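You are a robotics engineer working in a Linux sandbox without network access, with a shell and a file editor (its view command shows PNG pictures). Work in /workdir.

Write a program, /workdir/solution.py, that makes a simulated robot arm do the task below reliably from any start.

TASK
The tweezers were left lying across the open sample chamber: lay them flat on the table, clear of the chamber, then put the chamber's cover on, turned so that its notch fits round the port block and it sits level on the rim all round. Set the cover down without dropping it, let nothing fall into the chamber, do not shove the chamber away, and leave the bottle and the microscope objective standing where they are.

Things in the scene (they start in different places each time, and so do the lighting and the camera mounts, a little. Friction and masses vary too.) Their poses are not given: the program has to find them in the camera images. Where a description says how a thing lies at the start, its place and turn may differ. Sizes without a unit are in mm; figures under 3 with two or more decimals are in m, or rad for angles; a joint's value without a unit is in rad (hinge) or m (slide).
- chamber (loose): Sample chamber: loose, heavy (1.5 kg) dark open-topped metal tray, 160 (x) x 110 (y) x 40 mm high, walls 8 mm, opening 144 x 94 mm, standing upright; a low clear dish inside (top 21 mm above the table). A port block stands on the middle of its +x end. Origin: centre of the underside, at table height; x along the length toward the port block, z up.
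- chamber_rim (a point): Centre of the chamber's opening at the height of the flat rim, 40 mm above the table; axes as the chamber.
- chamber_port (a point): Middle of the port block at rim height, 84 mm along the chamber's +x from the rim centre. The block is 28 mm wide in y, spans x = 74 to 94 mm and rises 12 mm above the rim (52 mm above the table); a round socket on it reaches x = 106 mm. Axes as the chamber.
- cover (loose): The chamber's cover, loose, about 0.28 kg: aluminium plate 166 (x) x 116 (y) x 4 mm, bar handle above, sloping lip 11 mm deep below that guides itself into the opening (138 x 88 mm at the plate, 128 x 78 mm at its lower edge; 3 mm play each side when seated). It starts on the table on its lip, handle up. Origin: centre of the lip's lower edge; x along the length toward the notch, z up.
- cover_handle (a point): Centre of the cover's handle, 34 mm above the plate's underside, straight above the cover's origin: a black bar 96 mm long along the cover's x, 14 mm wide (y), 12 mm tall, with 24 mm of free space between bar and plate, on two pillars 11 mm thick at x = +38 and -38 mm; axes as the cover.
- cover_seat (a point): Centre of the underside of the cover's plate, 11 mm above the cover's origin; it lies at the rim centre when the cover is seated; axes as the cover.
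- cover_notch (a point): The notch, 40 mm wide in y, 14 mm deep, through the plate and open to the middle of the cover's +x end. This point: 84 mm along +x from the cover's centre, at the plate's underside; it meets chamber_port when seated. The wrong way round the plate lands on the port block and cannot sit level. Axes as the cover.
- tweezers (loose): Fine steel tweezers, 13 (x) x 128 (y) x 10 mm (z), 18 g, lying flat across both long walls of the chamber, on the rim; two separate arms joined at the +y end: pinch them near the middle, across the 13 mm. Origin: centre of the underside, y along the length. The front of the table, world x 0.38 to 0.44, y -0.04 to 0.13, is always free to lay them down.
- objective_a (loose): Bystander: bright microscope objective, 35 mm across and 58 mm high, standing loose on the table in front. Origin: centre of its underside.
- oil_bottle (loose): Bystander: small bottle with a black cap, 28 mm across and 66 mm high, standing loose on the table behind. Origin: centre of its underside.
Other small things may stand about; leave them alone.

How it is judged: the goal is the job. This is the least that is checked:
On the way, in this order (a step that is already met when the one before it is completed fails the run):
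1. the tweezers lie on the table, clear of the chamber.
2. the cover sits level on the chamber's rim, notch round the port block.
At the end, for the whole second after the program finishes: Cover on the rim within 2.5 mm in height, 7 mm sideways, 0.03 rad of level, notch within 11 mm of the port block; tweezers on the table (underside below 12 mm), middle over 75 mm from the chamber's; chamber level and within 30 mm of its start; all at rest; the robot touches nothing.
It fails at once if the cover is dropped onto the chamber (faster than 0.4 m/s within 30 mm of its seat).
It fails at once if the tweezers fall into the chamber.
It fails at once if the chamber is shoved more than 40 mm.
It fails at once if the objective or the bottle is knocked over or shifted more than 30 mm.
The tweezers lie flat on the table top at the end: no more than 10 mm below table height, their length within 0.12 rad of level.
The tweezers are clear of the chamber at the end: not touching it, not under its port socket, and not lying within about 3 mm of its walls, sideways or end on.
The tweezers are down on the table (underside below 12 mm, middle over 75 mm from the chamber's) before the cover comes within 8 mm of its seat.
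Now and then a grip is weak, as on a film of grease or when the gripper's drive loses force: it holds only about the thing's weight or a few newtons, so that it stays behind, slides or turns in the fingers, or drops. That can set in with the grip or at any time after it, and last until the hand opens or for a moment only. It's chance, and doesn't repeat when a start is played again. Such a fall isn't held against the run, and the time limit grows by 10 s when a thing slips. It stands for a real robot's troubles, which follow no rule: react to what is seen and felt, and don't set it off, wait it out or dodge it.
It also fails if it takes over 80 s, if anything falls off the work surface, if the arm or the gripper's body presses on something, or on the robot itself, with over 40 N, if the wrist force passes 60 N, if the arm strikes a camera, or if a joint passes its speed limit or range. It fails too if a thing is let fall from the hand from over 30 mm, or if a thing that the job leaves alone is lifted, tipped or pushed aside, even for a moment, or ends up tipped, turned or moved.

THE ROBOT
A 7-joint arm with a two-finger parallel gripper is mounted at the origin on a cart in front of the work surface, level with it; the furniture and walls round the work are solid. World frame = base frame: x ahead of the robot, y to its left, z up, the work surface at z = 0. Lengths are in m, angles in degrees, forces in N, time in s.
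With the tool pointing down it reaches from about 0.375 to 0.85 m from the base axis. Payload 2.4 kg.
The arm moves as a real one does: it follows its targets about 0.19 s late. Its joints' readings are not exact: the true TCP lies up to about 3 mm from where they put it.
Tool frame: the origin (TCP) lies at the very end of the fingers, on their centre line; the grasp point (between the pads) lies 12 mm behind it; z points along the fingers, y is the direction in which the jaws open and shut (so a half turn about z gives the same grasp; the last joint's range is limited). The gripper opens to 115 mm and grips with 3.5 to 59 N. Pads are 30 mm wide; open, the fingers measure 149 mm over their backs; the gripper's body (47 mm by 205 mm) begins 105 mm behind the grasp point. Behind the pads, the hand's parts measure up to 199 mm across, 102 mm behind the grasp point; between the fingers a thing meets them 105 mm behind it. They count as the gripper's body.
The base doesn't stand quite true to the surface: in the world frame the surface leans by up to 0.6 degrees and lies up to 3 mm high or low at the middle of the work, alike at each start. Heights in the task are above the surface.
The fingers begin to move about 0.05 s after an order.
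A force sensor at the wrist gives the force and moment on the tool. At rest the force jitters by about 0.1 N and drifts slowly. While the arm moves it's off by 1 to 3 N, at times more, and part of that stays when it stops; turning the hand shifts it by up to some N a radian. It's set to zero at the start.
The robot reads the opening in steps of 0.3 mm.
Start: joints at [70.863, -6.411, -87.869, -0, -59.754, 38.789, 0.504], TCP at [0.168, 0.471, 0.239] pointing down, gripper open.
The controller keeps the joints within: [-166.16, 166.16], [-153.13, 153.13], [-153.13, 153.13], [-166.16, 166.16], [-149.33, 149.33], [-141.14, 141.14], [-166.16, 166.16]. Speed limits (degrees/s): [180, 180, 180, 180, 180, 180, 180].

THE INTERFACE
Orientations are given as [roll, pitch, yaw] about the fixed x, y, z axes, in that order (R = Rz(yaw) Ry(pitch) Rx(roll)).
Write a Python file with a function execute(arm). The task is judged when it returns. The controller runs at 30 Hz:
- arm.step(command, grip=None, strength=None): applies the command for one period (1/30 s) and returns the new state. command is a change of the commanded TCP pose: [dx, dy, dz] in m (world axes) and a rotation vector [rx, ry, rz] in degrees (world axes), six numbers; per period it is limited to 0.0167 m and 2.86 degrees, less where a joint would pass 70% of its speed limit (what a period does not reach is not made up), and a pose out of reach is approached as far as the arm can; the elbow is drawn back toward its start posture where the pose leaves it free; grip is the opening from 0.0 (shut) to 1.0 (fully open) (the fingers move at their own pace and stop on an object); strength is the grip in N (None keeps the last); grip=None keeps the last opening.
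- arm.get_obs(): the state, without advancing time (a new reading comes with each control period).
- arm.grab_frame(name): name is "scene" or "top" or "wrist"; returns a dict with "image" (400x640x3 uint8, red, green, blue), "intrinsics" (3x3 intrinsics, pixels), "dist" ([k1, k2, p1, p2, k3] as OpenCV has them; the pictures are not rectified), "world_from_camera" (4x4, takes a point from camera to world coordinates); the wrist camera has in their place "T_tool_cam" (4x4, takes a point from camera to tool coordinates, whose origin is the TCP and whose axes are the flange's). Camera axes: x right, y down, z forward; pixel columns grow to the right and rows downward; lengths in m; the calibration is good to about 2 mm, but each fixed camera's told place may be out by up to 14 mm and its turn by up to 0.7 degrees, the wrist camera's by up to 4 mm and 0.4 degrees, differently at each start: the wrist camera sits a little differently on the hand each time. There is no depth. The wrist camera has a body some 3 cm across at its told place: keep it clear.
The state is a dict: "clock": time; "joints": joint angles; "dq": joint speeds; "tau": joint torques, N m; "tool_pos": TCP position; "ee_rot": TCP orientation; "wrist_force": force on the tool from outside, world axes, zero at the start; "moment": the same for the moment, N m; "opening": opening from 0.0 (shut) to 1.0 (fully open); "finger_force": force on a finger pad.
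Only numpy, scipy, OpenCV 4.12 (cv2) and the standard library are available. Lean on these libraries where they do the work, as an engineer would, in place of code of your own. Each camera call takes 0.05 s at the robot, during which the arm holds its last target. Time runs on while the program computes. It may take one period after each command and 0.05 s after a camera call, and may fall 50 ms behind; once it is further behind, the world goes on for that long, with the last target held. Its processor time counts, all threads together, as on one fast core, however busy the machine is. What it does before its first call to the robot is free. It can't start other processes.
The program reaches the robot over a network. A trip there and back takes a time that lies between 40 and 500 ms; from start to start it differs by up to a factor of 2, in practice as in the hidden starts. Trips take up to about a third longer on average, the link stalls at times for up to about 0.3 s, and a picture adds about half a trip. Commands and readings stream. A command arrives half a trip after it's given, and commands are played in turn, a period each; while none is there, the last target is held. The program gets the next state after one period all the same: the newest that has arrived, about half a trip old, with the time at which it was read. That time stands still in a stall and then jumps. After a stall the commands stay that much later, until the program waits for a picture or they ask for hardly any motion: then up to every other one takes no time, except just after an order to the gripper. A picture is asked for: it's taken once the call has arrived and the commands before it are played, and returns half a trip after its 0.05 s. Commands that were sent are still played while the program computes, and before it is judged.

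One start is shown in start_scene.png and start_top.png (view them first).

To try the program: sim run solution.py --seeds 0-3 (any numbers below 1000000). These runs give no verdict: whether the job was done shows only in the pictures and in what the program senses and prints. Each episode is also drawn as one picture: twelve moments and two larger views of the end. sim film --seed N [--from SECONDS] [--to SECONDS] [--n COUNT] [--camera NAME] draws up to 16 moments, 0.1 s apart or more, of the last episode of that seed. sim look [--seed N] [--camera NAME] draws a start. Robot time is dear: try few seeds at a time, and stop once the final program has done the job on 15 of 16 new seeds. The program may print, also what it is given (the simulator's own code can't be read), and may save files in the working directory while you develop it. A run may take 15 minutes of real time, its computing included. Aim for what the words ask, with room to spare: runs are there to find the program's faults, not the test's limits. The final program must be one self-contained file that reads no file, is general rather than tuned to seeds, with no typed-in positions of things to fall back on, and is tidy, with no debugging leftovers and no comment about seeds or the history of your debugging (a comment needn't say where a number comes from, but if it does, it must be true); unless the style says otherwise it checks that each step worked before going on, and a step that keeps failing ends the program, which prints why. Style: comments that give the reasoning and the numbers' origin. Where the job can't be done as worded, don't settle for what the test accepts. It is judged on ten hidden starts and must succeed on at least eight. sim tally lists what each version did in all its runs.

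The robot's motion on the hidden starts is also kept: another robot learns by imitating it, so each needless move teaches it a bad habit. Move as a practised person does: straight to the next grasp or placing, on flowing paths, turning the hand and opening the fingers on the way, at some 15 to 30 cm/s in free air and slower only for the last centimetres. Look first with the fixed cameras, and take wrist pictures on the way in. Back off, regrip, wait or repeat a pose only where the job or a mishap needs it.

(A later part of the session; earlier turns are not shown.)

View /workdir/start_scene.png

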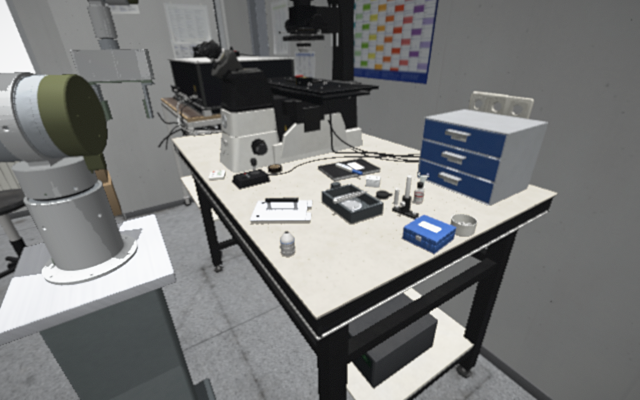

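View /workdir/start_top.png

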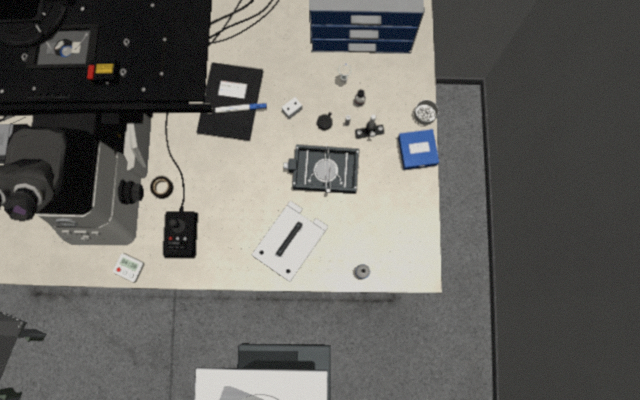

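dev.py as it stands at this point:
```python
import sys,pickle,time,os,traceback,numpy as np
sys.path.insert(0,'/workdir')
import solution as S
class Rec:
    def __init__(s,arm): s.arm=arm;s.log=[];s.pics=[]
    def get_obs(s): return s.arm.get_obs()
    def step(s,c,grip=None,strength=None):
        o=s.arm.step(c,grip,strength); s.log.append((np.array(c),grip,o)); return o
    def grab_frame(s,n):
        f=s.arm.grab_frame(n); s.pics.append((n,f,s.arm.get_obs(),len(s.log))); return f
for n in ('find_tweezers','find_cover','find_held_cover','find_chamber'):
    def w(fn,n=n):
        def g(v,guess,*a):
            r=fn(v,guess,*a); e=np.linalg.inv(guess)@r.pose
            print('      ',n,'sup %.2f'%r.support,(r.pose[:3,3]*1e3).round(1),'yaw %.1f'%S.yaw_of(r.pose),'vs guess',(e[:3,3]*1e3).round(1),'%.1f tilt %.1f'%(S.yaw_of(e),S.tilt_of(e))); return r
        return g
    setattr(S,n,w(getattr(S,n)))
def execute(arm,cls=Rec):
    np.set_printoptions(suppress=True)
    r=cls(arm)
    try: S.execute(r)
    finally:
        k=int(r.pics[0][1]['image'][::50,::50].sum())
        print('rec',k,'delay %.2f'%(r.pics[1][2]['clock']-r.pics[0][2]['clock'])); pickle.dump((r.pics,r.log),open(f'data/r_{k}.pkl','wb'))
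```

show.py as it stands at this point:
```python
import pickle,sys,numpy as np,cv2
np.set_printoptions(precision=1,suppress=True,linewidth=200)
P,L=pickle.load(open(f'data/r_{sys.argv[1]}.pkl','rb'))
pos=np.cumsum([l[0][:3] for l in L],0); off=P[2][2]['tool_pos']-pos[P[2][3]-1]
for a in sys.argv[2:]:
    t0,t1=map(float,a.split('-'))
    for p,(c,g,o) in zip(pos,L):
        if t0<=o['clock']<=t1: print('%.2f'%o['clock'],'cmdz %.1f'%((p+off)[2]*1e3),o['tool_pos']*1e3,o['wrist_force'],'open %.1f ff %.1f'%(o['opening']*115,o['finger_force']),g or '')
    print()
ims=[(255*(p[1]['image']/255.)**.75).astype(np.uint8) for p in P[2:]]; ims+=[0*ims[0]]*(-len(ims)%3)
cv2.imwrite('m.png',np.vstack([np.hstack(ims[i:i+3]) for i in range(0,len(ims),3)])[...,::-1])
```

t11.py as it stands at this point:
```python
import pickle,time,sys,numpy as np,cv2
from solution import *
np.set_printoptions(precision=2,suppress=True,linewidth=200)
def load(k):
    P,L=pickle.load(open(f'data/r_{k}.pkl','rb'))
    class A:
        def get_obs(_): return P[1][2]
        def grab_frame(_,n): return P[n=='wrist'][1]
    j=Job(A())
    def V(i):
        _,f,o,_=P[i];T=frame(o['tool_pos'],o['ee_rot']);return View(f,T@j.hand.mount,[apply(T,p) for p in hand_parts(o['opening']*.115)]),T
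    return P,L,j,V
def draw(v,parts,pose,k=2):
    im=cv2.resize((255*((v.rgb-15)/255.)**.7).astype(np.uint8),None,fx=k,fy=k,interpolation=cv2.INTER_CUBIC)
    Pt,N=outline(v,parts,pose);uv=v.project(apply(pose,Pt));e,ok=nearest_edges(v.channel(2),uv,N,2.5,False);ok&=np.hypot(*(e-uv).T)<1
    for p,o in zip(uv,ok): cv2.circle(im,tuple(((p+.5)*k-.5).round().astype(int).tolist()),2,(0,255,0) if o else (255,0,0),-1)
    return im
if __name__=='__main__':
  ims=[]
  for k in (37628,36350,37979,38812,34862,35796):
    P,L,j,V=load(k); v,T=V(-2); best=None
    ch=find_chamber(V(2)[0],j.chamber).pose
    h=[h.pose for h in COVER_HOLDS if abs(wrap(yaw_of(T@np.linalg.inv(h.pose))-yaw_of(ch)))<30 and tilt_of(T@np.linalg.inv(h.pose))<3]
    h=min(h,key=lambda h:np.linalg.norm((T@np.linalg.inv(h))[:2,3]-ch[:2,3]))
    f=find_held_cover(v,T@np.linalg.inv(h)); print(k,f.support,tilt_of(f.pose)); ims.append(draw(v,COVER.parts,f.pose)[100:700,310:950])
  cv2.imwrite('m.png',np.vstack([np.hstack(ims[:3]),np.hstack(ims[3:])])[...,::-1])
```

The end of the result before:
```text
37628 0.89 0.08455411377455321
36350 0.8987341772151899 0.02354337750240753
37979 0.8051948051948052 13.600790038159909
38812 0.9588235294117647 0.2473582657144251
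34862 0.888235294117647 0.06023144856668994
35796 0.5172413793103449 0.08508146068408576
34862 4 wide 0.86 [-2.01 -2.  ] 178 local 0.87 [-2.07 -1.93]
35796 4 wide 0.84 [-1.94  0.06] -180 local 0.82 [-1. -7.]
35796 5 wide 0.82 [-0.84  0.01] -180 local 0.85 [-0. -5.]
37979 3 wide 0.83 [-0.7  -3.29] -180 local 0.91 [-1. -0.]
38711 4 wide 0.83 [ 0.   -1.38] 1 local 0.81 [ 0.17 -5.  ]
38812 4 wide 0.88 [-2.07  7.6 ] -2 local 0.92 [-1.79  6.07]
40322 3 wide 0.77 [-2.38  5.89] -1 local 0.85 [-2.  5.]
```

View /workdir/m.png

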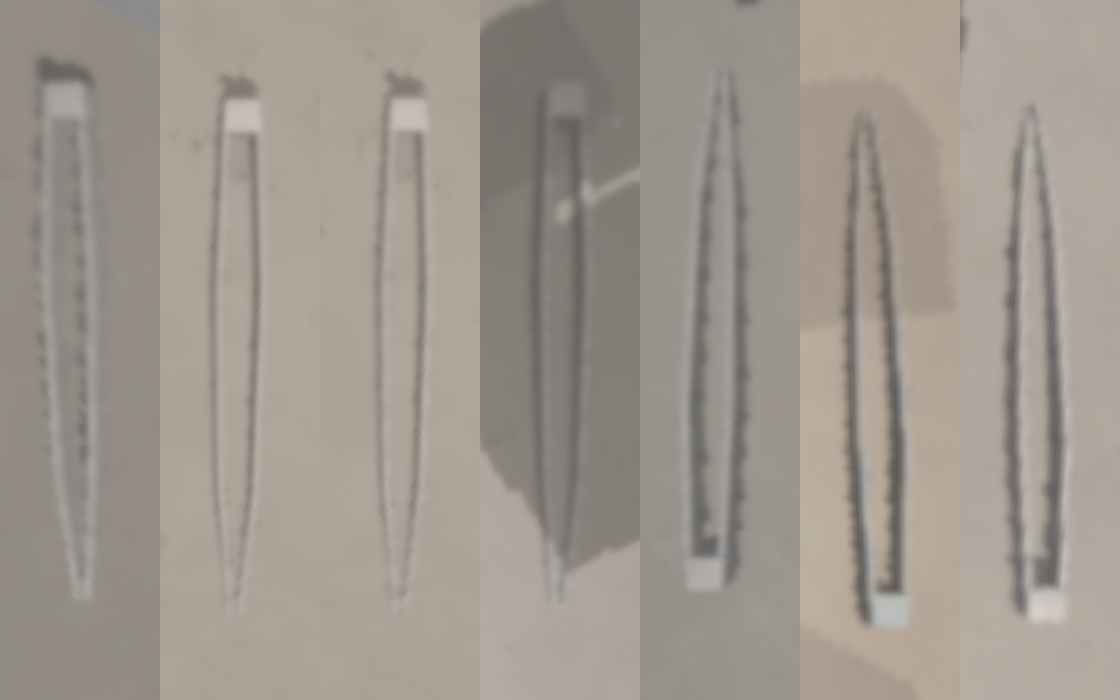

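```bash
cd /workdir; sim run dev.py --seeds 100-107 | grep -v -e "chamber found" -e "drawn"
```

```text
seed 100: ran (23.87 s, 0.33 s of it while the program computed)
  peaks (forces smoothed over 0.04 s; joint_speed as a share of its limit): {'wrist_N': 13.78, 'joint_speed': 0.46}
  printed:
           find_chamber sup 0.99 [586.4   4.1   5. ] yaw -4.7 vs guess [ 3.1 18.1  5. ] -0.1 tilt 0.0
           find_tweezers sup 0.84 [574.5  11.3  45. ] yaw -0.7 vs guess [-12.5   6.1   0. ] 4.0 tilt 0.0
      8.3 s  tweezers let go; the touch came -0.5 mm from the expected height
      8.3 s  the tweezers lie on the table, clear of the chamber
           find_cover sup 0.97 [ 444.5 -270.7    0.6] yaw 159.9 vs guess [-0.5 -0.7 -4.4] 0.1 tilt 0.0
           find_held_cover sup 0.91 [586.5   3.7  90.9] yaw -4.8 vs guess [ 0.  -0.   1.2] -0.0 tilt 0.0
     21.3 s  cover let go; the touch came +0.4 mm from the expected height
           find_cover sup 0.94 [586.1   4.1  33. ] yaw -4.7 vs guess [-0.2 -0.1 -1. ] 0.0 tilt 0.0
     22.5 s  cover from its seat: [-0.2 -0.1 -1. ] mm, tilt 0.0, turn 0.0 degrees
     22.5 s  the cover sits on the rim, its notch round the port block
    rec 40963 delay 0.17
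seed 101: ran (19.71 s, 0.33 s of it while the program computed)
  peaks (forces smoothed over 0.04 s; joint_speed as a share of its limit): {'wrist_N': 14.47, 'joint_speed': 0.46}
  printed:
           find_chamber sup 1.00 [ 553.7 -216.3    2.5] yaw 61.1 vs guess [-0.3  3.3  2.5] 0.0 tilt 0.0
           find_tweezers sup 0.64 [ 540.5 -221.6   42.5] yaw 61.1 vs guess [-11.   9.   0.] 0.0 tilt 0.0
      8.8 s  tweezers let go; the touch came +1.5 mm from the expected height
      8.8 s  the tweezers lie on the table, clear of the chamber
           find_cover sup 0.99 [583.6   6.4   3.7] yaw -43.0 vs guess [-0.3  0.6  1.2] 0.1 tilt 0.0
           find_held_cover sup 0.96 [ 553.3 -216.    92. ] yaw 61.1 vs guess [-0.5  0.4  2.1] -0.1 tilt 0.0
     17.1 s  cover let go; the touch came +1.4 mm from the expected height
           find_cover sup 0.91 [ 555.2 -217.6   31. ] yaw 61.1 vs guess [-0.3 -2.  -0.5] 0.0 tilt 0.0
     18.4 s  cover from its seat: [-0.3 -2.  -0.5] mm, tilt 0.0, turn 0.0 degrees
     18.4 s  the cover sits on the rim, its notch round the port block
    rec 39993 delay 0.16
seed 102: ran (20.96 s, 0.38 s of it while the program computed)
  peaks (forces smoothed over 0.04 s; joint_speed as a share of its limit): {'wrist_N': 16.49, 'joint_speed': 0.48}
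  printed:
           find_chamber sup 0.97 [469.1  32.9   3.8] yaw 34.5 vs guess [-19.2  -3.1   3.8] -0.3 tilt 0.0
           find_tweezers sup 0.77 [461.   25.4  43.8] yaw 42.5 vs guess [-10.9  -1.5   0. ] 8.0 tilt 0.0
      8.1 s  tweezers let go; the touch came +2.2 mm from the expected height
      8.1 s  the tweezers lie on the table, clear of the chamber
           find_cover sup 0.95 [ 524.8 -170.4    2.1] yaw -153.5 vs guess [ 3.4 -4.3 -1.6] -0.2 tilt 0.0
           find_held_cover sup 0.95 [468.8  31.9  93.5] yaw 34.5 vs guess [-1.7 -0.1  1.8] -0.0 tilt 0.0
     18.3 s  cover let go; the touch came +1.0 mm from the expected height
           find_cover sup 0.94 [470.7  33.2  32.7] yaw 34.5 vs guess [ 1.5 -0.6 -0.1] 0.0 tilt 0.0
     19.6 s  cover from its seat: [ 1.5 -0.6 -0.1] mm, tilt 0.0, turn 0.0 degrees
     19.6 s  the cover sits on the rim, its notch round the port block
    rec 38842 delay 0.19
seed 103: ran (20.57 s, 0.38 s of it while the program computed)
  peaks (forces smoothed over 0.04 s; joint_speed as a share of its limit): {'wrist_N': 17.35, 'joint_speed': 0.42}
  printed:
           find_chamber sup 0.94 [ 461.6 -327.6    1.9] yaw 54.7 vs guess [-23.8 -12.6   1.9] 0.1 tilt 0.0
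           find_tweezers sup 0.74 [ 456.6 -327.6   41.9] yaw 52.7 vs guess [-2.9  4.1  0. ] -2.0 tilt 0.0
      9.4 s  tweezers let go; the touch came +2.7 mm from the expected height
      9.4 s  the tweezers lie on the table, clear of the chamber
           find_cover sup 0.99 [598.8 -36.7   3.7] yaw -33.3 vs guess [-0.7  0.9  1.7] -0.3 tilt 0.0
           find_held_cover sup 0.96 [ 461.4 -327.1   90.7] yaw 54.7 vs guess [-0.3  0.4  0.6] -0.0 tilt 0.0
     17.8 s  cover let go; the touch came -0.8 mm from the expected height
           find_cover sup 0.97 [ 462.1 -328.7   30.3] yaw 54.7 vs guess [-0.6 -1.  -0.7] 0.0 tilt 0.0
     19.2 s  cover from its seat: [-0.6 -1.  -0.7] mm, tilt 0.0, turn 0.0 degrees
     19.2 s  the cover sits on the rim, its notch round the port block
    rec 38383 delay 0.17
seed 104: ran (22.4 s, 0.37 s of it while the program computed)
  peaks (forces smoothed over 0.04 s; joint_speed as a share of its limit): {'wrist_N': 17.12, 'joint_speed': 0.44}
  printed:
           find_chamber sup 0.98 [608.8 -39.3   3.9] yaw 12.0 vs guess [ 13.3 -12.8   3.9] -0.3 tilt 0.0
           find_tweezers sup 0.71 [622.4 -41.7  43.9] yaw 20.0 vs guess [12.9 -5.3  0. ] 8.0 tilt 0.0
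      9.0 s  tweezers let go; the touch came -1.6 mm from the expected height
      9.0 s  the tweezers lie on the table, clear of the chamber
           find_cover sup 0.97 [ 549.5 -294.8    2.5] yaw -104.0 vs guess [-1.6 -3.6 -1.4] -0.4 tilt 0.0
           find_held_cover sup 0.93 [607.5 -39.7  90.3] yaw 11.9 vs guess [-1.   0.1  0.5] -0.0 tilt 0.0
     19.7 s  cover let go; the touch came +1.0 mm from the expected height
           find_cover sup 0.88 [610.6 -39.8  33.8] yaw 12.0 vs guess [ 1.6 -0.9  0.8] 0.0 tilt 0.0
     21.0 s  cover from its seat: [ 1.6 -0.9  0.8] mm, tilt 0.0, turn 0.0 degrees
     21.0 s  the cover sits on the rim, its notch round the port block
    rec 38776 delay 0.21
seed 105: ran (23.28 s, 0.72 s of it while the program computed)
  peaks (forces smoothed over 0.04 s; joint_speed as a share of its limit): {'wrist_N': 17.12, 'joint_speed': 0.36}
  printed:
           find_chamber sup 0.99 [558.9 -11.3   4.2] yaw 52.9 vs guess [-25.5  -1.2   4.2] 0.5 tilt 0.0
           find_tweezers sup 0.75 [551.8 -16.9  44.2] yaw 44.9 vs guess [-8.8  2.2  0. ] -8.0 tilt 0.0
      6.2 s  the tweezers are not where they should be; looking for them
           find_tweezers sup 0.74 [539.1  -8.3  20. ] yaw 46.0 vs guess [-10.8   9.    0. ] 46.0 tilt 0.0
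           find_tweezers sup 0.72 [545.1 -16.4  33.4] yaw -134.0 vs guess [ -2. -12.   0.] 180.0 tilt 0.0
     12.0 s  tweezers let go; the touch came -0.3 mm from the expected height
     12.0 s  the tweezers lie on the table, clear of the chamber
           find_cover sup 0.97 [ 458.  -329.6   -0.6] yaw 60.4 vs guess [-1.  -1.9 -4.8] 0.3 tilt 0.0
           find_held_cover sup 0.91 [558.9 -11.7  92.1] yaw 52.8 vs guess [0.4 0.1 2.3] 0.0 tilt 0.0
     20.5 s  cover let go; the touch came +0.2 mm from the expected height
           find_cover sup 0.98 [559.6 -11.2  32.4] yaw 52.9 vs guess [ 0.4 -0.5 -0.9] -0.0 tilt 0.0
     21.9 s  cover from its seat: [ 0.4 -0.5 -0.9] mm, tilt 0.0, turn -0.0 degrees
     21.9 s  the cover sits on the rim, its notch round the port block
    rec 38451 delay 0.19
seed 106: ran (21.4 s, 0.38 s of it while the program computed)
  peaks (forces smoothed over 0.04 s; joint_speed as a share of its limit): {'wrist_N': 15.09, 'joint_speed': 0.47}
  printed:
           find_chamber sup 0.99 [ 528.4 -212.9    2.8] yaw 36.9 vs guess [4.5 3.  2.8] 0.5 tilt 0.0
           find_tweezers sup 0.75 [ 513.1 -222.3   42.8] yaw 50.9 vs guess [-17.9   1.7   0. ] 14.0 tilt 0.0
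      8.8 s  tweezers let go; the touch came -0.3 mm from the expected height
      8.8 s  the tweezers lie on the table, clear of the chamber
           find_cover sup 0.99 [562.1   1.    4.3] yaw -43.9 vs guess [-3.6  0.2  1.5] 0.4 tilt 0.0
           find_held_cover sup 0.85 [ 528.3 -211.6   91.5] yaw 36.8 vs guess [0.1 0.7 1.6] -0.1 tilt 0.0
     18.7 s  cover let go; the touch came +1.2 mm from the expected height
           find_cover sup 0.87 [ 528.9 -213.8   32.1] yaw 37.0 vs guess [-0.2 -1.   0.3] 0.1 tilt 0.0
     20.0 s  cover from its seat: [-0.2 -1.   0.3] mm, tilt 0.0, turn 0.1 degrees
     20.0 s  the cover sits on the rim, its notch round the port block
    rec 38693 delay 0.17
seed 107: ran (20.39 s, 0.38 s of it while the program computed)
  peaks (forces smoothed over 0.04 s; joint_speed as a share of its limit): {'wrist_N': 15.81, 'joint_speed': 0.37}
  printed:
           find_chamber sup 0.99 [545.6  38.4   4. ] yaw 51.2 vs guess [9.  4.4 4. ] 0.1 tilt 0.0
           find_tweezers sup 0.72 [546.7  56.9  44. ] yaw 37.2 vs guess [15.  10.7  0. ] -14.0 tilt 0.0
      8.4 s  tweezers let go; the touch came -0.4 mm from the expected height
      8.4 s  the tweezers lie on the table, clear of the chamber
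           find_cover sup 0.99 [ 457.6 -284.5    0.1] yaw -5.1 vs guess [-3.8  1.3 -4. ] 0.2 tilt 0.0
           find_held_cover sup 0.94 [545.2  37.9  91.2] yaw 51.2 vs guess [0.1 0.2 1.5] 0.0 tilt 0.0
     17.8 s  cover let go; the touch came +0.1 mm from the expected height
           find_cover sup 0.98 [546.9  38.2  32.7] yaw 51.1 vs guess [ 0.6 -1.1 -0.3] -0.1 tilt 0.0
     19.1 s  cover from its seat: [ 0.6 -1.1 -0.3] mm, tilt 0.0, turn -0.1 degrees
     19.1 s  the cover sits on the rim, its notch round the port block
    rec 33398 delay 0.18
8 run
```

```bash
cd /workdir; python3 show.py 38451 5.6-6.3 | cut -c1-90; cat > t13.py <<'E'
from t11 import *
import glob
ims=[];A=[]
for k,i in [(38451,3),(34862,3)]+[(fn[7:-4],2) for fn in sorted(glob.glob('data/r_*.pkl'))]:
    P,L,j,V=load(k);ch=find_chamber(V(2)[0],j.chamber).pose;v,T=V(i)
    if i==3 and len(P)<7: continue
    f=find_tweezers(v,ch@frame((0,0,RIM)),(.06,.025),30)
    im=(255*(v.plan(v.rgb,f.pose@level((0,0,.007)),(110,760),.0002)/270)**.7).astype(np.uint8); im[[60,700],::4]=(0,255,0); ims.append(im); print(k,round(f.support,2),(np.linalg.inv(ch)@f.pose)[:2,3]*1e3,round(yaw_of(np.linalg.inv(ch)@f.pose)))
cv2.imwrite('m2.png',np.hstack(ims)[...,::-1])
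E
python3 t13.py
```

View /workdir/m.png

View /workdir/m2.png

```text
5.61 cmdz 46.3 [552.3 -17.1  46.9] [-2.  -0.8 -0.3] open 15.7 ff 0.0 
5.64 cmdz 46.3 [552.3 -17.1  46.8] [-2.  -0.7 -0.3] open 11.8 ff 11.6 
5.67 cmdz 46.8 [552.3 -17.1  46.8] [-2.1 -0.7  0.2] open 11.8 ff 10.0 
5.71 cmdz 47.5 [552.3 -17.1  46.8] [-2.1 -0.7  0.4] open 11.8 ff 10.0 
5.74 cmdz 48.5 [552.3 -17.1  46.7] [-2.2 -0.6  0.6] open 11.8 ff 10.0 
5.77 cmdz 50.0 [552.3 -17.1  46.7] [-2.1 -0.5  0.9] open 11.8 ff 10.0 
5.81 cmdz 51.8 [552.3 -17.1  46.7] [-2.2 -0.6  1. ] open 11.8 ff 10.0 
5.84 cmdz 53.7 [552.3 -17.1  46.7] [-2.  -0.7  0.2] open 11.8 ff 7.4 
5.86 cmdz 55.8 [552.3 -17.1  46.7] [-1.6 -0.8  0. ] open 12.1 ff 4.0 
5.91 cmdz 58.0 [552.2 -17.2  46.6] [-1.8 -0.8 -0.1] open 12.1 ff 2.3 
5.92 cmdz 60.6 [552.1 -17.2  46.5] [-2.1 -0.8 -0.1] open 12.1 ff 2.2 
5.97 cmdz 63.7 [552.2 -17.2  46.6] [-2.1 -0.8 -0.3] open 12.1 ff 2.1 
6.00 cmdz 67.4 [552.2 -17.2  46.6] [-2.2 -0.9 -0.4] open 12.1 ff 2.1 
6.04 cmdz 71.6 [552.2 -17.2  46.6] [-1.9 -0.8 -0.4] open 12.1 ff 2.1 
6.08 cmdz 75.9 [551.4 -17.1  46.7] [-0.9 -0.6 -1.1] open 12.1 ff 2.1 
6.11 cmdz 79.9 [549.6 -17.1  47.4] [-2.  -0.9 -1.4] open 12.1 ff 2.1 
6.14 cmdz 83.4 [548.2 -17.1  49.1] [-3.  -1.2 -1. ] open 12.1 ff 2.0 
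6.17 cmdz 86.1 [548. -17.  51.] [-3.1 -0.6 -1.2] open 11.4 ff 1.8 
6.20 cmdz 87.8 [548.6 -17.   54.2] [-3.6 -0.7 -1.5] open 6.5 ff 0.0 
6.24 cmdz 88.9 [549.8 -17.3  59.3] [-2.1 -0.9  0.4] open 2.6 ff 0.0 
6.28 cmdz 89.3 [550.6 -17.8  63.7] [-1.6 -0.9 -0.4] open 1.3 ff 0.0 
6.30 cmdz 89.8 [550.8 -18.5  67.1] [-2.5  0.2 -1.2] open 0.7 ff 0.0 

38451 0.86 [-10.77   9.59] -8
34862 0.76 [-4.82 11.57] -6
33398 0.72 [15.03 10.68] -14
34862 0.72 [-2.67  3.3 ] -6
35796 0.8 [4.62 7.12] 12
36350 0.83 [ 7.52 -1.22] 14
37628 0.71 [2. 3.] 0
37979 0.8 [-3.15 -0.24] -14
38383 0.74 [-2.86  4.1 ] -2
38451 0.75 [-8.77  2.24] -8
38693 0.75 [-17.95   1.71] 14
38711 0.64 [15.7   8.86] 10
38776 0.71 [12.86 -5.26] 8
38812 0.71 [-1.41 -2.83] -8
38842 0.77 [-10.89  -1.53] 8
39993 0.64 [-11.   9.] 0
40322 0.57 [6.1  2.79] -2
40963 0.84 [-12.46   6.15] 4
```

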